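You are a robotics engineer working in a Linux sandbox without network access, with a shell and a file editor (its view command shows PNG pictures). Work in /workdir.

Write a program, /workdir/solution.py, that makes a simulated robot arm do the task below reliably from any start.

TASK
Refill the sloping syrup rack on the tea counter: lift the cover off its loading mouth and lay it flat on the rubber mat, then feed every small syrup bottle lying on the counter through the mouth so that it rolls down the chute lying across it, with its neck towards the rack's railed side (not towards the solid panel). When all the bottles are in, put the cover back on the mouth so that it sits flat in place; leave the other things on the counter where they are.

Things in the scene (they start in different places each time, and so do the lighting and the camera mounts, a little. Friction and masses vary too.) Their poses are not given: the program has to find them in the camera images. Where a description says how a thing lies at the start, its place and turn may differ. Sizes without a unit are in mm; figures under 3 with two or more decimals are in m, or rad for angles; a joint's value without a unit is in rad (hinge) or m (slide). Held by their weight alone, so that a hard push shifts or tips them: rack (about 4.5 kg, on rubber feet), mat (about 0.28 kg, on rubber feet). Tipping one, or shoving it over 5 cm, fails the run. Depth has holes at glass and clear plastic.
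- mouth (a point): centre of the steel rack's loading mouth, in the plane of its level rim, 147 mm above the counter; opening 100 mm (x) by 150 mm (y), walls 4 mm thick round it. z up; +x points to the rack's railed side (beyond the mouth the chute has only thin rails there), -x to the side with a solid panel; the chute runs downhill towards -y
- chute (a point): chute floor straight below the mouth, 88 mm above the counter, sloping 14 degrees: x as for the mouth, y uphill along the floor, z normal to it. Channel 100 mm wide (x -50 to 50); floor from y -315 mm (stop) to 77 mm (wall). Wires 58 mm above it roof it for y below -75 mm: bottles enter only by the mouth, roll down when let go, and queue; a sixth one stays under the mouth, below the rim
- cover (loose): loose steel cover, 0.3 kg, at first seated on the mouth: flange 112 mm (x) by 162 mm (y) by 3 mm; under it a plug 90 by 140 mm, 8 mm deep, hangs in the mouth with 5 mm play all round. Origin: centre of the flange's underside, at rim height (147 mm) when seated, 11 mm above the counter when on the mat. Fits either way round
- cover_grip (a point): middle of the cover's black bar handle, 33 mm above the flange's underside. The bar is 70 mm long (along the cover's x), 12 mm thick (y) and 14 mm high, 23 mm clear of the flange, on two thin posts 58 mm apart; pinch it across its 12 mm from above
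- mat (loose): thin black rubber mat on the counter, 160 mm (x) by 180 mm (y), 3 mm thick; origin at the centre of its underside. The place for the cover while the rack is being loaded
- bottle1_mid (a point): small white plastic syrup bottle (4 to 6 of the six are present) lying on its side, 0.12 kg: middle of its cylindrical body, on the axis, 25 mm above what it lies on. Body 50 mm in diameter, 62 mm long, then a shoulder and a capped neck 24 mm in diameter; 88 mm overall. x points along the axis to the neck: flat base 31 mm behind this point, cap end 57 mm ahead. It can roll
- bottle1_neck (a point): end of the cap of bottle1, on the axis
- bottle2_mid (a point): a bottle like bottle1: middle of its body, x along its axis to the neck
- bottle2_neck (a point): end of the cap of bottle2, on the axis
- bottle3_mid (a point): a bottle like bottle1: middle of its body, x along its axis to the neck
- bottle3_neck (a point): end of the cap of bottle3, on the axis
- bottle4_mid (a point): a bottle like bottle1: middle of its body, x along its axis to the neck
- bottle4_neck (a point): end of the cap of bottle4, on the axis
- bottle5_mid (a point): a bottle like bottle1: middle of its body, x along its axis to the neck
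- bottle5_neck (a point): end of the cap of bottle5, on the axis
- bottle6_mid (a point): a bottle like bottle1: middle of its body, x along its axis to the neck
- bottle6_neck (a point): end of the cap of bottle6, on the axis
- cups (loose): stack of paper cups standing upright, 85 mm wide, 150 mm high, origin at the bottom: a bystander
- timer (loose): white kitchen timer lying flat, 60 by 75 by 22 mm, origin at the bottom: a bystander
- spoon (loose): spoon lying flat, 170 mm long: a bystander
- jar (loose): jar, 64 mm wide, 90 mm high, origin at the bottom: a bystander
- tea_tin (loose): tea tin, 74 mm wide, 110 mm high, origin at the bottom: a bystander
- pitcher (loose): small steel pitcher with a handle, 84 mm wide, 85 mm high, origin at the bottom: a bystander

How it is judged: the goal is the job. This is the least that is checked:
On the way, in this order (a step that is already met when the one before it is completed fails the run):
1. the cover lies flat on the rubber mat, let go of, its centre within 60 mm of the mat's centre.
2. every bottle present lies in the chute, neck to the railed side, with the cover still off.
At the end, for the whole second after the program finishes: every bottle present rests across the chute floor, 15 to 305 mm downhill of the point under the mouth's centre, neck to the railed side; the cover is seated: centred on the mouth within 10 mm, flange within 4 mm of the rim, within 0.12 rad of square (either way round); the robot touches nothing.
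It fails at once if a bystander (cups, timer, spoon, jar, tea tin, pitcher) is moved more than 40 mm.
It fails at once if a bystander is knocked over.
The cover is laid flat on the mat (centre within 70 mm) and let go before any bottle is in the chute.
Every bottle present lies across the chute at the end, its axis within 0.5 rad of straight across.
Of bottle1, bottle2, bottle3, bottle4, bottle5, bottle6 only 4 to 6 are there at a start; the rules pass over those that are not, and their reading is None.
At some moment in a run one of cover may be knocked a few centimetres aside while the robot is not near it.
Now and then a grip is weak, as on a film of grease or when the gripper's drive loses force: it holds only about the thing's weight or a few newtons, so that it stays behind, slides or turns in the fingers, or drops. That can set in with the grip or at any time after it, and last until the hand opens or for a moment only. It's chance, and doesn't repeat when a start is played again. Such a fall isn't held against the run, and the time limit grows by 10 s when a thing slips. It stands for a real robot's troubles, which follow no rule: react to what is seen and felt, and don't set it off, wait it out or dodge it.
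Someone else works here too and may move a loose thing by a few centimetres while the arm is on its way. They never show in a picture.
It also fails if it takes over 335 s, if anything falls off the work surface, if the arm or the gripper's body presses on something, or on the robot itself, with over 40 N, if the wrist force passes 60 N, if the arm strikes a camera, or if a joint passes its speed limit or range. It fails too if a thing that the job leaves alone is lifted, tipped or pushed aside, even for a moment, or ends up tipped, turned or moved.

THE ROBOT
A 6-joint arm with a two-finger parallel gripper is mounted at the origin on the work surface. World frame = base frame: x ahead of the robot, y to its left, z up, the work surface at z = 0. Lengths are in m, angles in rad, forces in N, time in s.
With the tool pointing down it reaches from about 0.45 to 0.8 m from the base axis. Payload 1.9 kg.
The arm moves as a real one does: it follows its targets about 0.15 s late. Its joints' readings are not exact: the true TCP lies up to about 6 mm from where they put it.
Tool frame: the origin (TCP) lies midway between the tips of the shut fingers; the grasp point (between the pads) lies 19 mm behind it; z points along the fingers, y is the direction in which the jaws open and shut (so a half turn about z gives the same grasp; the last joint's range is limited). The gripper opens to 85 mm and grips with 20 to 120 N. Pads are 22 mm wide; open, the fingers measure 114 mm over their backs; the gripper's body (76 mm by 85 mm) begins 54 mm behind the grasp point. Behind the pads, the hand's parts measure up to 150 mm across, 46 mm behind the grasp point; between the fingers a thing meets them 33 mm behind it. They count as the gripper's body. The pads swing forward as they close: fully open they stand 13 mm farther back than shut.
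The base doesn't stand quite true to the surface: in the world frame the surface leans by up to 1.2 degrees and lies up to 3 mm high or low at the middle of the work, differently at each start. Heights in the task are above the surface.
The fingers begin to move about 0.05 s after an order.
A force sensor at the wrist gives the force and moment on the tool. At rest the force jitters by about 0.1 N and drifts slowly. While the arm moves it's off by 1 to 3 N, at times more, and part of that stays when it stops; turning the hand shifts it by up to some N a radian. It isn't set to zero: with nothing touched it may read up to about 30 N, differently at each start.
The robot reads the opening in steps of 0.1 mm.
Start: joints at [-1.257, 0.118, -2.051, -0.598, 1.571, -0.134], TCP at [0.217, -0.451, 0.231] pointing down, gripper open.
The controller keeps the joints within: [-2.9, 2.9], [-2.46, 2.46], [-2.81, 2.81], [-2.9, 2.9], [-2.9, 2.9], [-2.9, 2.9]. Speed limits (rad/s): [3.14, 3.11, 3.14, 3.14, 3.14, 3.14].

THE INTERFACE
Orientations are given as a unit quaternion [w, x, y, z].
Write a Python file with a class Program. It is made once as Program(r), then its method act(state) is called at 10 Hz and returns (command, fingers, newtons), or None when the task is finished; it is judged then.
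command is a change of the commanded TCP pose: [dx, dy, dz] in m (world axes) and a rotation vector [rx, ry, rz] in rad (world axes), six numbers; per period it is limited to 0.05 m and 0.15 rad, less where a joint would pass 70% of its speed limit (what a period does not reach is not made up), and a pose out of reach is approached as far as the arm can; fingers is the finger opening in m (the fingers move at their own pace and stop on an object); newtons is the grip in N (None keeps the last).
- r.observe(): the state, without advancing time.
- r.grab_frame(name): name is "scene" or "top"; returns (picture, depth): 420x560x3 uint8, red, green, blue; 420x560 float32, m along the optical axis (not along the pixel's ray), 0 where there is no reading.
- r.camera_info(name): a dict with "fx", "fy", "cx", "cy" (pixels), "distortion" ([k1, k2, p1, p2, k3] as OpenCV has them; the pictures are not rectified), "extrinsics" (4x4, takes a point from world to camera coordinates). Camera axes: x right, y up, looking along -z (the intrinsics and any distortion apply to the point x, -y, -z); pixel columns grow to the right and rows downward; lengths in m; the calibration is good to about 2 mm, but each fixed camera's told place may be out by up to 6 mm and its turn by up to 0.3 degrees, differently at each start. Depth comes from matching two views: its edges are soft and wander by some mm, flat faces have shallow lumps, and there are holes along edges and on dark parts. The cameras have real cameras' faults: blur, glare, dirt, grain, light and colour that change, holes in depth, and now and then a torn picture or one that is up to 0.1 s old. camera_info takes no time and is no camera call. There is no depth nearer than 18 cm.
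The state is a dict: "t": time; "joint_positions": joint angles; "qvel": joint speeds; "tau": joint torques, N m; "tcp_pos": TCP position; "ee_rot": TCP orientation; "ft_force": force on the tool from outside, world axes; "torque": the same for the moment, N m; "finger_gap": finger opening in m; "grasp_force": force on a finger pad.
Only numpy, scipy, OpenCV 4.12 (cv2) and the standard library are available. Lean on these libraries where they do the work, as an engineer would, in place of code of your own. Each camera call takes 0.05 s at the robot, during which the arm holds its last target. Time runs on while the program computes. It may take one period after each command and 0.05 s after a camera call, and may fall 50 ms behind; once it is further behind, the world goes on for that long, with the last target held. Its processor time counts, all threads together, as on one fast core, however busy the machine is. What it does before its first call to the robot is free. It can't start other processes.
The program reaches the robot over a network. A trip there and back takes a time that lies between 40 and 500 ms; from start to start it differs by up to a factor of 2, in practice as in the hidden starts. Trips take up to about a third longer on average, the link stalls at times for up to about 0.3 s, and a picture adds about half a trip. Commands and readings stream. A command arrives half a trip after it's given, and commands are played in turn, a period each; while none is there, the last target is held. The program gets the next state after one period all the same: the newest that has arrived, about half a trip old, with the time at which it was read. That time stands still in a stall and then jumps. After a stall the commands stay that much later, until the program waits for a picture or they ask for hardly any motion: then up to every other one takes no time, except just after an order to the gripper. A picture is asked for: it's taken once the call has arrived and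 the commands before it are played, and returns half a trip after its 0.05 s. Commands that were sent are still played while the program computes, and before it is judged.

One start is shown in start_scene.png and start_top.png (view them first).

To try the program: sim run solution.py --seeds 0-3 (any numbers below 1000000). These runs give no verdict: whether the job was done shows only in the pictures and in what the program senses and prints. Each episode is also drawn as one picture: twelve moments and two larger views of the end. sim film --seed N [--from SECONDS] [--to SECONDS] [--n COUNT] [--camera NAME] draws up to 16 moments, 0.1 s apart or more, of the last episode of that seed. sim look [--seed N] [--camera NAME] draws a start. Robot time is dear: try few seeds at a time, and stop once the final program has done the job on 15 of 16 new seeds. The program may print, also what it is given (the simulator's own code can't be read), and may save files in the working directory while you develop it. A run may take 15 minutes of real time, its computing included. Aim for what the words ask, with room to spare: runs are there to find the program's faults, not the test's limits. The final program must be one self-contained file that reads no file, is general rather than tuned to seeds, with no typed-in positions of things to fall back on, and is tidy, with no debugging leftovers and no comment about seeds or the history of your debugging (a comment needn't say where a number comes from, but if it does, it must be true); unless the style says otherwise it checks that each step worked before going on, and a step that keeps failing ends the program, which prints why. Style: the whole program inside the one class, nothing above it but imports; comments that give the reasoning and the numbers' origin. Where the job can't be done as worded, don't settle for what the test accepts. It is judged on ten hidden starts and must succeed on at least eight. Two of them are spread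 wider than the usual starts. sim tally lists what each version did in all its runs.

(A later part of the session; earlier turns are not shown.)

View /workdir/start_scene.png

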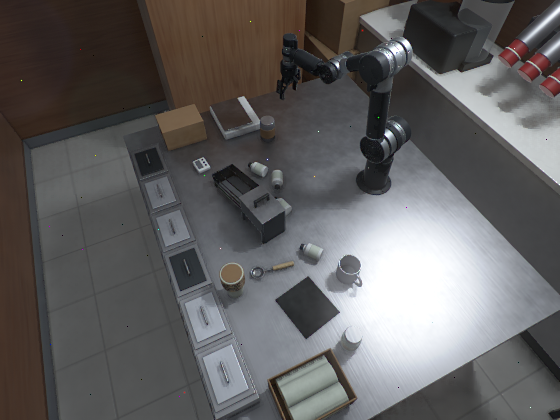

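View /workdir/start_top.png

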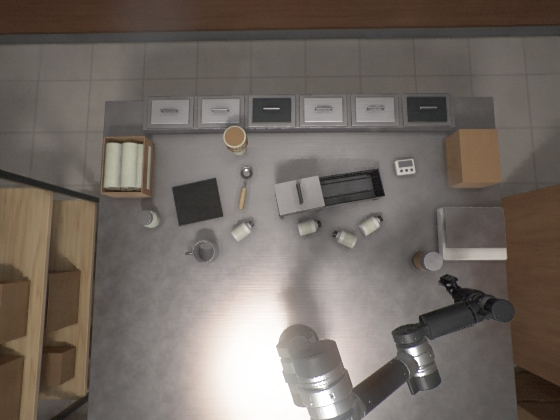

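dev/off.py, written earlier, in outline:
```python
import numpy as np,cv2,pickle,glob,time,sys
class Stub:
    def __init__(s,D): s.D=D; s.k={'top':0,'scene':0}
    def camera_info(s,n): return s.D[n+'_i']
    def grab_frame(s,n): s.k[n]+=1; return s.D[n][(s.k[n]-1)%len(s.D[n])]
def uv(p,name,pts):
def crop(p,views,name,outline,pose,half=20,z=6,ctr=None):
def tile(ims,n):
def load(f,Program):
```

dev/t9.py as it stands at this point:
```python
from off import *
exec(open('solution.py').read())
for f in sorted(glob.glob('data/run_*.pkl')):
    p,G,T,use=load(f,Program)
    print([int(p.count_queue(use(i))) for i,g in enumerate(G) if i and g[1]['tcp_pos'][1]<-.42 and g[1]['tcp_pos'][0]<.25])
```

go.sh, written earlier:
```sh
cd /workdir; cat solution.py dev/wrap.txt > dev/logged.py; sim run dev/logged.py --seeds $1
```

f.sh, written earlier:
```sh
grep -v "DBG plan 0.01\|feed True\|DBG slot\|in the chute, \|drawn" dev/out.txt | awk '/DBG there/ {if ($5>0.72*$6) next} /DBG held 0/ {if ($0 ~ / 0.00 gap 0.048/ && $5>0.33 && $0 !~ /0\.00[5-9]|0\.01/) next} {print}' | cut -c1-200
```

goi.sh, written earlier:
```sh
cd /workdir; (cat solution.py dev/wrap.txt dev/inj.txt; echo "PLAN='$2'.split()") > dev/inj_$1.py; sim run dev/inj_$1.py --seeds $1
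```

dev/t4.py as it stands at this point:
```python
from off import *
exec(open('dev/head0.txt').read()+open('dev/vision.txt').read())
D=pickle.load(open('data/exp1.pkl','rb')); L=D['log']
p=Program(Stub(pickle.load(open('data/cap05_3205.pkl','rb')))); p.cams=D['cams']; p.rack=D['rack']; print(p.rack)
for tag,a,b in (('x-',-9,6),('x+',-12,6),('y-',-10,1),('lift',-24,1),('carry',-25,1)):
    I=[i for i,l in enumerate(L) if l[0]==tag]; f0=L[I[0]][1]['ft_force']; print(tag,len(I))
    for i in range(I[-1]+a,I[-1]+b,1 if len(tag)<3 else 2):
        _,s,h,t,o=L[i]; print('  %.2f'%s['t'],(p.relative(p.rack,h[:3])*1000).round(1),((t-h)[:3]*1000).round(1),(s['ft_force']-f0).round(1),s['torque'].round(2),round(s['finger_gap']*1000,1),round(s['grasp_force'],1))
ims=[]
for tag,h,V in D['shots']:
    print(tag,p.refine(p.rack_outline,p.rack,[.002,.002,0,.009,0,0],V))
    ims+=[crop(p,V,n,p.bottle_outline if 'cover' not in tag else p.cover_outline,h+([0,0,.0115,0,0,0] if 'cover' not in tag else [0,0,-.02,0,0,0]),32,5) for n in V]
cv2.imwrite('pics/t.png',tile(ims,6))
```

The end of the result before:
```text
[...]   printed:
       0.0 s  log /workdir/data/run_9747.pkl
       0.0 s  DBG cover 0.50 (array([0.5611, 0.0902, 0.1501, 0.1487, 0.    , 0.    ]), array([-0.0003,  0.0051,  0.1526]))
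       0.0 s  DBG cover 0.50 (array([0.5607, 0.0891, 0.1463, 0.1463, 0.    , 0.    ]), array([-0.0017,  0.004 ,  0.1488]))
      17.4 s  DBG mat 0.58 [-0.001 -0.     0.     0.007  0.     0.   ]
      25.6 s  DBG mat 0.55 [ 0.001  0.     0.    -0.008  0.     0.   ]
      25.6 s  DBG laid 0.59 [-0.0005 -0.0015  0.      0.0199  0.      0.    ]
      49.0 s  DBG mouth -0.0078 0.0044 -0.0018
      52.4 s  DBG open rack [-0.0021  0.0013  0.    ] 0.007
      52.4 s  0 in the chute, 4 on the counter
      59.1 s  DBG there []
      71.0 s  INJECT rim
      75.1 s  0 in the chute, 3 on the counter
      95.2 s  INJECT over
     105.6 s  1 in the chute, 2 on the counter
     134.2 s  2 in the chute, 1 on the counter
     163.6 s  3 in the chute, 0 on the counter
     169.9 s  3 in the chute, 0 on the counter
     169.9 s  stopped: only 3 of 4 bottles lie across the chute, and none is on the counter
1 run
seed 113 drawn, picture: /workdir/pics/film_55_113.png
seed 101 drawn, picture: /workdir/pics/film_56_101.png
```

```bash
cd /workdir; cat > dev/t9.py <<'E'
from off import *
exec(open('solution.py').read())
ims=[]
for f,ts in (('5371',(108.2,135.5,166.9,196.8)),('9747',(75.1,105.6,134.2,163.6))):
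  p,G,T,use=load('data/run_%s.pkl'%f,Program)
  for t in ts:
    V=use(t); ims+=[crop(p,V,n,p.open_rack_outline,p.rack,62,3,p.place(p.rack,[0,-.12,.08])) for n in V]
cv2.imwrite('pics/t.png',tile(ims,4))
E
python3 dev/t9.py; grep "feed" dev/out.txt
```

View /workdir/pics/t.png

```text
     103.3 s  DBG feed True -0.0332 0
     130.8 s  DBG feed True -0.0332 0
     162.2 s  DBG feed True -0.0332 0
     192.4 s  DBG feed True -0.0332 0
     100.8 s  DBG feed True -0.0332 0
     129.7 s  DBG feed True -0.0332 0
     159.1 s  DBG feed True -0.0332 0
```

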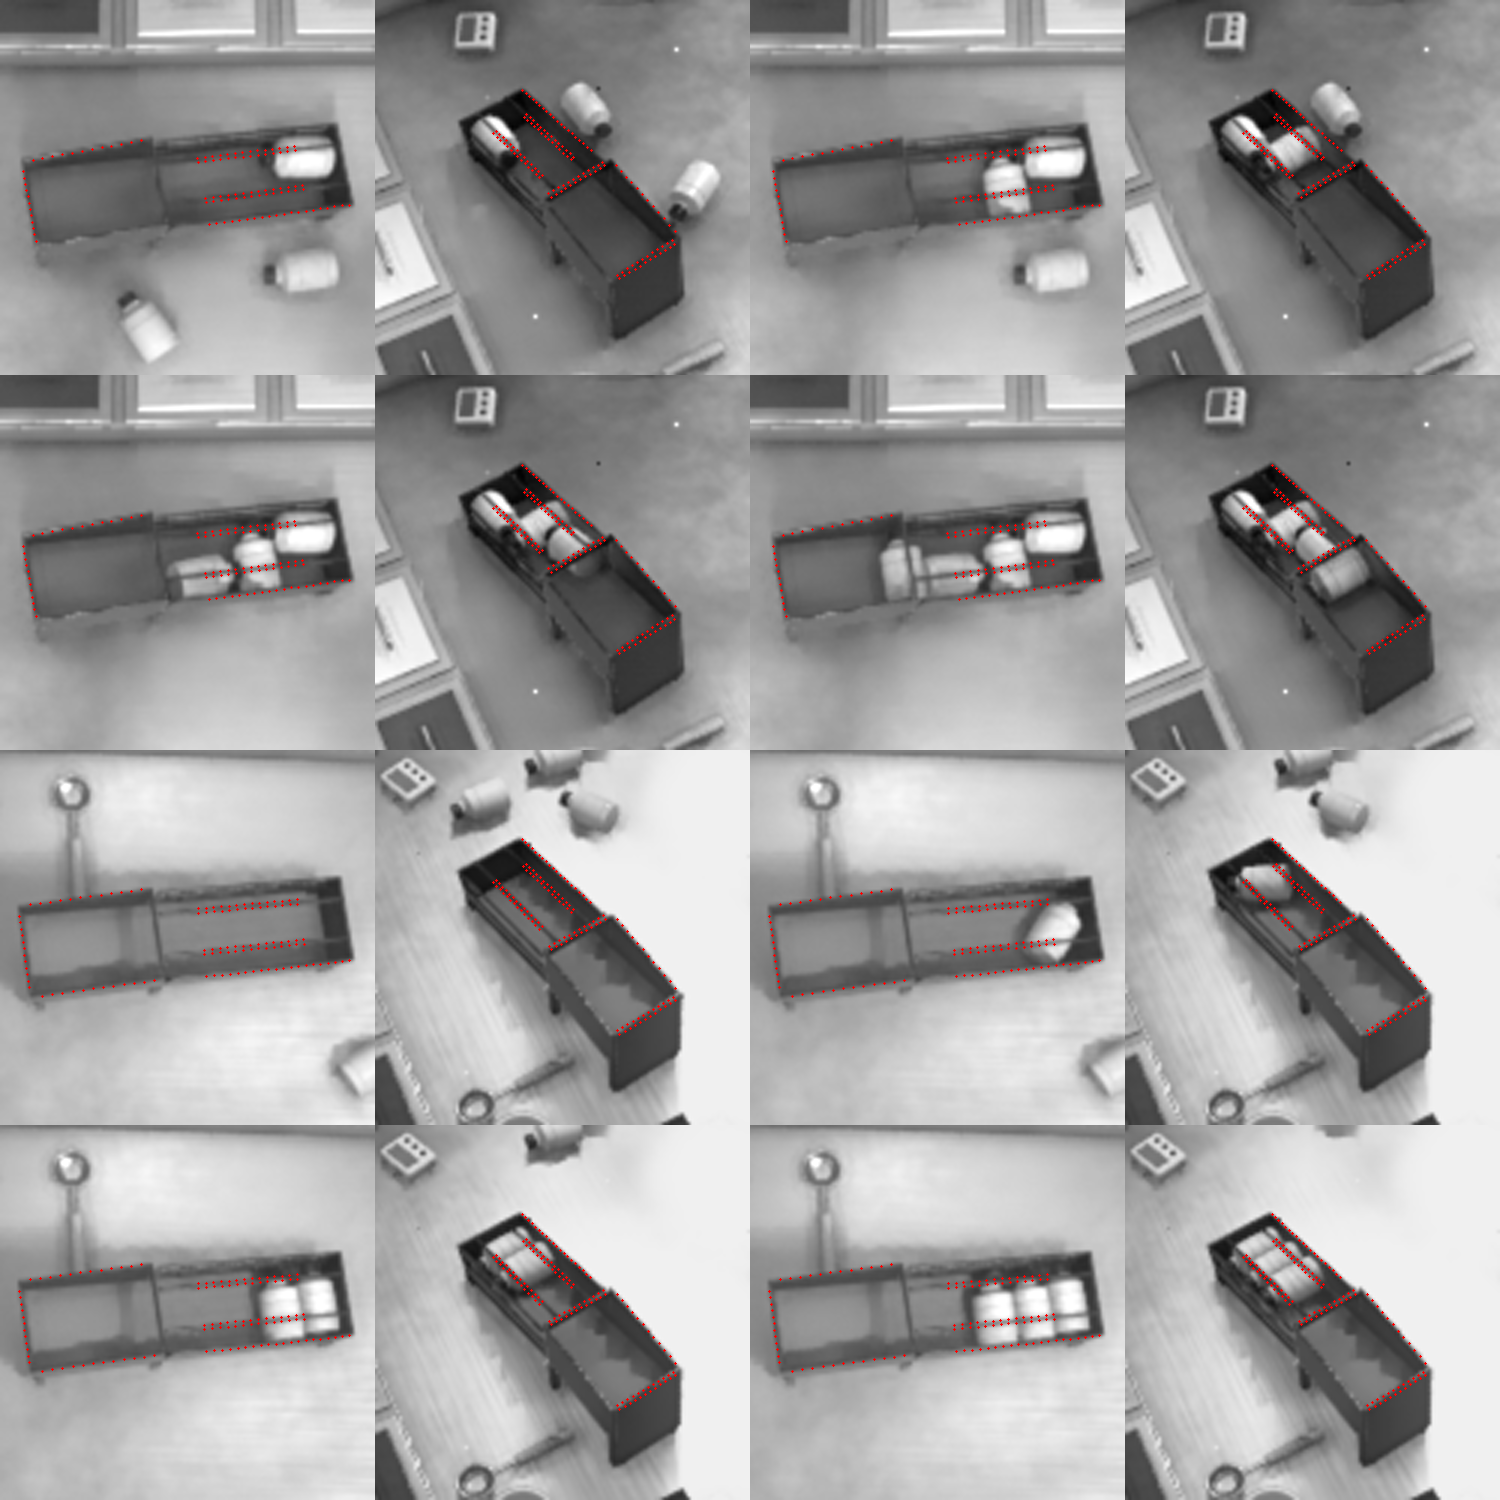

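```bash
cd /workdir && wc -l solution.py && sed -n 1,420p solution.py
```

```bash
cd /workdir && sed -n 421,800p solution.py
```

```bash
cd /workdir && sed -n 801,1200p solution.py; cat dev/go.sh dev/f.sh dev/goi.sh; sim tally
```

```text
1158 solution.py
import cv2
import numpy as np
from scipy import ndimage
from scipy.spatial.transform import Rotation


class Program:
    """Refills the syrup rack: cover to the mat, bottles into the chute, cover back.

    A bottle has 6 mm of play in the mouth and the cover 5 mm, while cameras and joint readings
    can together be over 10 mm out. So things are found by fitting their outlines to both
    pictures, the mouth is then felt with the fingers to tie the arm to the cameras, and whatever
    is held is looked at again above the mouth, which also shows whether it has slipped.

    A pose is [x, y, z, yaw, pitch, roll] in the counter frame, where the counter is z = 0.
    The steps are generators; each value they yield is the command for one period.
    """

    # Sizes from the task.
    RIM, FLOOR, SLOPE = 0.147, 0.088, np.radians(14)
    RADIUS, BASE, NECK = 0.025, 0.031, 0.057
    BAR, ON_MAT = 0.033, 0.011
    # Measured by touch, depth and triangulation alike: the rack stands this much below its given heights.
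    SINK = 0.0025
    # Height at which things travel: a bottle hanging neck down still clears the 150 mm cups.
    CARRY = 0.212
    # Shift from the mouth that leaves a bottle's cap 14 mm outside the panel.
    BESIDE = -0.112
    # Side of a cell of the overhead maps, about one pixel on the counter.
    CELL = 0.004
    # Kinds of edge, by the side that is brighter, and the gain each gives a step up and a step down.
    EITHER, BRIGHT, DARK = 0, 1, 2
    GAINS = np.array([[1, -1], [1, -0.4], [-1, -1]])

    def __init__(self, r):
        self.r = r
        cv2.setNumThreads(1)
        x, y = np.mgrid[0.05:0.95:self.CELL, -0.75:0.75:self.CELL]
        self.cells = np.dstack([x, y, np.zeros_like(x)])
        self.reachable = abs(np.hypot(x, y) - 0.58) < 0.29
        self.cams = {name: self.make_camera(name) for name in ("top", "scene")}
        self.opening, self.grip, self.doubted = 0.05, 20, None
        self.steps = self.run()

    def act(self, state):
        self.state = state
        try:
            return next(self.steps, None)
        except RuntimeError as reason:
            self.say(f"stopped: {reason}")
            return None

    def say(self, text):
        print(f"{self.state['t']:6.1f} s  {text}")

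    # ------------------------------------------------------------------ the job

    def run(self):
        views = self.grab(3)
        self.level_cameras(views)
        self.target = self.park = self.hand()  # the start pose hides nothing from either camera
        self.map_scene(views)
        yield from self.uncover(views)
        mouth = yield from self.feel_mouth()
        views = yield from self.survey(3)
        was = self.rack  # DBG
        self.rack = self.search(self.open_rack_outline, 0.22, self.rack[:3], self.rack[3] + np.array([-0.01, 0, 0.01]),
                                0.008, views)[0]
        self.say(f"DBG open rack {self.relative(was, self.rack[:3]).round(4)} {self.rack[3] - was[3]:.3f}")
        self.shift_arm_frame(mouth - self.place(self.rack, [0, 0, self.RIM]))
        views = yield from self.load_bottles(views)
        yield from self.replace_cover(views)
        self.say("done")

    def uncover(self, views):
        for attempt in range(6):
            cover, views = yield from self.locate_cover(views)
            if attempt:
                self.follow_mat(views)
                if self.lies_on_mat(cover):
                    return
            else:  # how high a seated cover looks to these cameras; they are out by up to 4 mm
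                self.seated_z = self.rack[2] + self.RIM + np.clip(cover[2] - self.rack[2] - self.RIM, -0.001, 0.004)
            held = yield from self.take_cover(cover, views)
            if held is not None and (yield from self.lay_cover(held)):
                return
            views = yield from self.survey()
        raise RuntimeError("the cover could not be laid on the mat")

    def load_bottles(self, views):
        total, failures, other_side = 0, 0, False
        while True:
            bottles, queued = self.find_bottles(views), self.count_queue(views)
            total = min(max(total, len(bottles) + queued, 4), 6)
            self.say(f"{queued} in the chute, {len(bottles)} on the counter")
            if bottles:
                loaded = yield from self.load_one(bottles, views)
                failures, other_side = 0 if loaded else failures + 1, False
                if failures == 5:
                    raise RuntimeError("five tries in a row to load a bottle failed")
            elif queued >= total:
                return views
            elif other_side:
                raise RuntimeError(f"only {queued} of {total} bottles lie across the chute, and none is on the counter")
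            else:
                other_side = True  # one that was dropped may have rolled under the parked arm
            views = yield from self.survey(2, other_side)

    def replace_cover(self, views):
        felt = False
        for _ in range(6):
            cover, views = yield from self.locate_cover(views)
            if self.is_seated(cover, felt):
                return
            held = yield from self.take_cover(cover, views)
            felt = held is not None and (yield from self.seat_cover(held))
            views = yield from self.survey(3)
        raise RuntimeError("the cover could not be seated on the mouth")

    def locate_cover(self, views):
        """The cover's pose and the views that show it; if these don't, it looks again from both sides."""
        cover = self.find_cover(views)
        for other_side in (False, True):
            if cover is None:
                views = yield from self.survey(3, other_side)
                cover = self.find_cover(views)
        if cover is None:
            raise RuntimeError("the cover is not to be seen")
        return cover, views

    def survey(self, count=2, other_side=False):
        """Rise, park out of the cameras' way and look."""
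        yield from self.rise()
        yield from self.go(self.park * [1, -1, 1, -1, 1, 1] if other_side else self.park, 0.42, arc=True)
        return self.grab(count)

    # ------------------------------------------------------------------ the cover

    def lies_on_mat(self, cover):
        # 45 mm leaves room under the task's 60 mm for the error of both poses.
        return np.linalg.norm(cover[:2] - self.mat[:2]) < 0.045 and cover[2] < 0.02 and abs(cover[4:]).max() < 0.08

    def is_seated(self, cover, felt):
        """With its plug on the rim the cover is over 5 mm off centre and its middle 4 to 8 mm high.
        That is near what the cameras can tell, so they get 2 mm more if it was `felt` to go in."""
        x, y, _ = self.relative(self.rack, cover[:3])
        turn, slack = self.wrap(2 * (cover[3] - self.rack[3])) / 2, 0.002 * felt
        return max(abs(x), abs(y)) < 0.006 + slack and cover[2] - self.seated_z < 0.0035 + slack and abs(turn) < 0.09

    def take_cover(self, cover, views):
        """Pinch the bar and lift. Returns the cover's pose in the hand, or None."""
        held = np.array([0, 0, 0.017 - self.BAR, 0, 0, 0])  # tips 17 mm past the bar, 13 mm off the flange
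        grasp = self.hand_for(cover, held)
        if abs(self.wrap(grasp[3] - self.azimuth(grasp))) > np.pi / 2:
            grasp = self.hand_for(self.compose(cover, [0, 0, 0, np.pi, 0, 0]), held)
        self.opening, self.grip = 0.05, 20
        yield from self.approach(self.backed(grasp, 0.06))
        if not self.still_there(cover, (-0.06, -0.08), (0.06, 0.08, 0.02), views):
            self.say("the cover has moved")
            return None
        yield from self.go(self.backed(grasp, 0.022))  # open tips 1 mm above the bar
        if (yield from self.feel(grasp, 0.006)) is not None:
            self.say("the fingers met something at the cover")
            return None
        # Close in stages and give way to any side force, so as not to shove the rack by the plug.
        across, rest = self.turn(grasp).apply([0, 1, 0]), self.force()
        for opening in (0.024, 0.018, 0.0):
            yield from self.fingers(opening)
            for _ in range(4):
                push = (self.force() - rest) @ across
                if abs(push) < 5:
                    break
                yield from self.go(self.target + np.r_[np.sign(push) * 0.002 * across, 0, 0, 0])
        self.grip = 60
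        yield from self.wait(3)
        if self.holds_cover():
            yield from self.move(self.target + [0, 0, 0.02, 0, 0, 0], 0.05)
            yield from self.rise()
            if self.holds_cover():
                return held
        self.say("the cover is not in the fingers")
        yield from self.fingers(0.05)
        return None

    def holds_cover(self):
        return 0.007 < self.state["finger_gap"] < 0.015

    def lay_cover(self, held):
        """Set the held cover down on the mat. True if it is then seen to lie there."""
        def on_mat():
            return np.r_[self.mat[:2], self.ON_MAT, self.target[3] + self.wrap(2 * (self.mat[3] - self.target[3])) / 2, 0, 0]

        down = self.hand_for(on_mat(), held)
        yield from self.go(np.r_[down[:2], self.CARRY, down[3:]], 0.22)
        if self.holds_cover():
            self.follow_mat(self.grab(1))
            down = self.hand_for(on_mat(), held)
            # It may have slid in the pads by most of their depth, so the last 20 mm are felt.
            yield from self.go(self.backed(down, 0.02), 0.15)
        if not self.holds_cover():
            self.say("the cover was dropped")
            return False
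        yield from self.feel(self.backed(down, -0.012), 0.004)
        yield from self.fingers(0.05)
        yield from self.go(self.backed(self.target, 0.07))
        views, cover = self.grab(1), on_mat()
        cover, score, _ = self.search(self.cover_outline, 0.06, cover[:3], [cover[3]], 0.016, views)
        self.follow_mat(views)
        self.say(f"DBG laid {score:.2f} {(cover - on_mat()).round(4)}")
        return score > 0.3 and self.lies_on_mat(cover)

    def follow_mat(self, views):
        """Someone may have moved the mat by a few centimetres."""
        mat, score, _ = self.search(self.mat_outline, 0.1, self.mat[:3], self.mat[3] + np.arange(-3, 4) * 0.08, 0.06, views)
        self.say(f"DBG mat {score:.2f} {(mat - self.mat).round(3)}")
        if score > 0.25:
            self.mat = mat

    def seat_cover(self, held):
        """Set the held cover on the mouth. True if its plug was felt to go in."""
        seat = np.r_[self.place(self.rack, [0, 0, self.RIM]), self.rack[3], 0, 0]
        seat[3] = self.target[3] + self.wrap(2 * (seat[3] - self.target[3])) / 2
        above = self.hand_for(seat, held)
        yield from self.go(np.r_[above[:2], self.CARRY, above[3:]], 0.22)
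        if self.holds_cover():
            held = self.inspect_cover(held)
        # With its plug on the rim the cover stops 8 mm high. Then it is tried 4 mm to each side,
        # as the plug has 5 mm of play; if it drops no deeper there, it is left in the middle.
        enough = 0.0055
        for k, (x, y) in enumerate([(0, 0), (0.004, 0), (-0.004, 0), (0, 0.004), (0, -0.004), (0, 0)]):
            down = self.hand_for(self.compose(seat, [x, y, 0, 0, 0, 0]), held)
            yield from self.go(down + [0, 0, 0.014, 0, 0, 0], 0.1)
            if not self.holds_cover():
                self.say("the cover was dropped")
                return False
            touch = yield from self.feel(down - [0, 0, 0.008, 0, 0, 0], 0.0035, 5.0)
            self.say(f"DBG seat {None if touch is None else touch[2] - down[2]}")
            if touch is None or touch[2] - down[2] < enough or k == 5:
                break
            enough = touch[2] - down[2] - 0.003 if k == 0 else enough
            yield from self.move(down + [0, 0, 0.014, 0, 0, 0])
        yield from self.fingers(0.05)
        return k < 5

    def inspect_cover(self, held):
        """The cover's pose in the hand as the cameras see it now."""
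        hand, views = self.hand(), self.grab(2)
        pose, score = self.search_held(self.cover_outline, self.compose(hand, held), np.arange(-6, 7) * 0.08, views)
        seen = self.compose(self.inverse(hand), pose)
        self.say(f"DBG held cover {score:.2f} {(seen - held).round(4)} {self.refine(self.cover_outline, pose, [.002,.002,.002,.02,0,0], views)[0] - pose}")
        # The height is seen to 3 mm or so, less well than it is known unless the cover has slid.
        seen[2] = min(seen[2] + 0.002, held[2])
        return seen if score > 0.2 else held

    # ------------------------------------------------------------------ the mouth

    def feel_mouth(self):
        """Centre of the mouth by the joint readings, felt with the shut fingers."""
        def at(x, y, z):
            return np.r_[self.place(self.rack, [x, y, self.RIM + z]), self.rack[3], 0, 0]

        def touch(start, end, lead):
            yield from self.go(at(*start), 0.1)
            point = yield from self.feel(at(*end), lead, 2.5)
            if point is None:
                raise RuntimeError("the mouth's wall is not where the cameras put it")
            yield from self.move(at(*start), 0.1)
            return self.relative(self.rack, point) - [0, 0, self.RIM]

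        # Each touch starts 12 to 14 mm short, the most that cameras and arm are out. The leads are
        # short since 8 N across it slides the rack, and the rim pushes back with 8 N a millimetre.
        self.opening = 0.0
        yield from self.rise()
        yield from self.move(at(-0.025, 0, self.CARRY - self.RIM), arc=True)
        x = (yield from touch((-0.025, 0, -0.018), (-0.06, 0, -0.018), 0.0025))[0] + 0.05 - 0.011  # half a pad
        yield from self.move(at(x - 0.03, 0, 0.014), 0.1)
        z = (yield from touch((x - 0.052, 0, 0.011), (x - 0.052, 0, -0.012), 0.0025))[2]
        yield from self.move(at(x, 0.02, z + 0.012))
        # 11 mm up from their tips the shut fingers measured 26.6 mm across.
        y = (yield from touch((x, 0.048, z - 0.011), (x, 0.08, z - 0.011), 0.0035))[1] - 0.075 + 0.0133
        self.say(f"DBG mouth {x:.4f} {y:.4f} {z:.4f}")
        return self.place(self.rack, [x, y, self.RIM + z])

    def shift_arm_frame(self, shift):
        """From now on, what the joints called p + shift is called p."""
        self.origin = self.origin + self.lean.apply(shift)
        self.target = self.target - np.r_[shift, 0, 0, 0]
        self.park = self.park - np.r_[shift, 0, 0, 0]

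    # ------------------------------------------------------------------ the bottles

    def load_one(self, bottles, views):
        """Pick the bottle with most room round it and feed it in. True if it was let go in the chute."""
        obstacles, plans = self.obstacle_heights(views), []
        for bottle in bottles:
            plans.append((*self.plan_grasp(bottle, bottles, obstacles), bottle))
            if plans[-1][0] > 0.011:
                break
        room, grasp, held, opening, bottle = max(plans, key=lambda plan: plan[0])
        self.say(f"DBG plan {room:.4f} {grasp.round(3)} {held.round(3)} {opening}")
        if room < -0.02:
            raise RuntimeError("no bottle that is left can be reached")
        if not (yield from self.take_bottle(bottle, grasp, opening, views)):
            return False
        held = yield from self.carry_bottle(held)
        if held is None:
            self.say("the bottle was dropped")
            return False
        # The hand can lean 0.35 rad in the mouth, and its links need 18 mm to the wall.
        if abs(held[4]) > 0.7 or not -0.018 < held[0] < 0.03:
            self.say("the bottle has shifted too far in the fingers")
            yield from self.put_down(held, obstacles)
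            return False
        if (yield from self.feed_bottle(held)):
            return True
        if self.holds_bottle():
            self.say("the bottle does not go in")
            yield from self.put_down(held, obstacles)
        return False

    def holds_bottle(self):
        return 0.044 < self.state["finger_gap"] < 0.053

    def take_bottle(self, bottle, grasp, opening, views):
        self.opening, self.grip = opening, 50
        hover = self.backed(grasp, 0.07)
        yield from self.approach(hover)
        if not self.still_there(bottle, (-0.045, -0.032), (0.065, 0.032, 0.005), views):
            self.say("the bottle has moved")
            return False
        # Slowest over the stretch where a finger could land on top of the bottle.
        yield from self.go(self.backed(grasp, 0.036))
        touch = yield from self.feel(self.backed(grasp, 0.018), 0.004, through=True)
        if touch is None:
            touch = yield from self.feel(grasp, 0.008 if grasp[5] == 0 else 0.004)
        if touch is not None:
            self.say("the fingers met something at the bottle")
            yield from self.move(self.backed(self.target, 0.002))
        taken = touch is None or np.linalg.norm(touch - grasp[:3]) < 0.005
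        if taken:
            yield from self.fingers(0.0)
            taken = self.holds_bottle()
            if not taken:
                self.say("the fingers did not close on the bottle's body")
                yield from self.fingers(opening)
        yield from self.move(hover, 0.15)
        return taken

    def over_mouth(self, height, pitch=0.0, roll=0.0, shift=0.0):
        """Pose of a bottle that is centred across the mouth with its middle `height` above the rim."""
        ahead = self.NECK * np.cos(pitch) + 0.012 * abs(np.sin(pitch))
        behind = self.BASE * np.cos(pitch) + self.RADIUS * abs(np.sin(pitch))
        return np.r_[self.place(self.rack, [(behind - ahead) / 2 + shift, 0, self.RIM + height]), self.rack[3], pitch, roll]

    def carry_bottle(self, held):
        """Bring the bottle beside the mouth. Returns its pose in the hand as seen there, or None.
        It is kept off the rack until then: a bottle that falls on the counter can be picked up
        again, but one that tumbles into the chute lengthwise can't."""
        # Rolled 0.45 rad away from the scene camera, the hand shows both cameras both ends.
        side = np.sign(self.relative(self.rack, self.cams["scene"]["eye"])[1])
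        show = self.hand_for(self.over_mouth(self.CARRY - self.RIM, roll=0.45 * side, shift=self.BESIDE), held)
        yield from self.rise()
        x, y, _ = self.relative(self.rack, self.target[:3])
        if x > -0.07:
            corner = np.r_[self.place(self.rack, [-0.11, y, self.CARRY]), self.target[3], 0, 0]
            if self.can_reach(corner):
                yield from self.move(corner, 0.22)
        if self.holds_bottle():
            yield from self.go(show, 0.22)
        if not self.holds_bottle():
            return None
        hand = self.hand()
        expected = np.r_[self.compose(hand, held)[:5], 0]
        pitches = [k * 0.15 for k in range(-10, 11) if abs(k) != 1]  # under 0.3 rad a turn can't be told from a slide
        for count in (1, 2):  # a surprise is checked against more pictures
            pose, score = self.search_held(self.held_bottle_outline, expected, pitches, self.grab(count))
            self.say(f"DBG held {score:.2f} {self.relative(expected, pose[:3]).round(4)} {pose[4] - expected[4]:.2f} gap {self.state['finger_gap']:.4f}")
            if score > 0.3 and np.linalg.norm(pose[:3] - expected[:3]) < 0.007 and pose[4] == expected[4]:
                break
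        yield from self.wait(1)
        if not self.holds_bottle():
            return None
        if score < 0.24:
            return held
        # Only the shift along the axis counts in full; the height is trusted only if it shows a slide.
        along, _, up = self.relative(expected, pose[:3])
        return held + [along, 0, min(up + 0.002, 0), 0, pose[4] - expected[4], 0]

    def feed_bottle(self, held):
        """Lower the bottle to the chute's floor and let go. True if it got there."""
        pitch = held[4] - np.clip(held[4], -0.35, 0.35)  # what leaning the hand doesn't take out
        low = self.RADIUS + (0.031 if pitch < 0 else 0.02) * abs(np.sin(pitch))
        floor = self.FLOOR + low / np.cos(self.SLOPE) - self.RIM

        def at(height, shift):
            return self.hand_for(self.over_mouth(height, pitch, shift=shift), held)

        # Stand the hand up before crossing the rim, and cross it low, so that any fall is short and level.
        yield from self.move(at(low + 0.012, self.BESIDE))
        side = 0
        for shift in (0, 0.005, -0.005, 0.01):
            shift *= side
            if self.holds_bottle():
                yield from self.go(at(low + 0.008, shift), 0.15)
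            if not self.holds_bottle():
                return False
            touch = yield from self.feel(at(floor + 0.014, shift), 0.008, through=True)
            if touch is None:
                touch = yield from self.feel(at(floor + 0.003, shift), 0.005)
            height = floor if touch is None else touch[2] - at(0, shift)[2]
            self.say(f"DBG feed {touch is None} {height:.4f} {shift}")
            if height < floor + 0.018:
                yield from self.fingers(0.066)  # any wider and the links would near the rim
                yield from self.move(self.target + [0, 0, 0.05, 0, 0, 0], 0.08)
                return True
            # The base meets the rim with the axis 25 mm above it, the cap with it 12 mm above.
            side = side or (1 if height > 0.0185 else -1)
            yield from self.move(at(low + 0.008, shift), 0.1)
        return False
```

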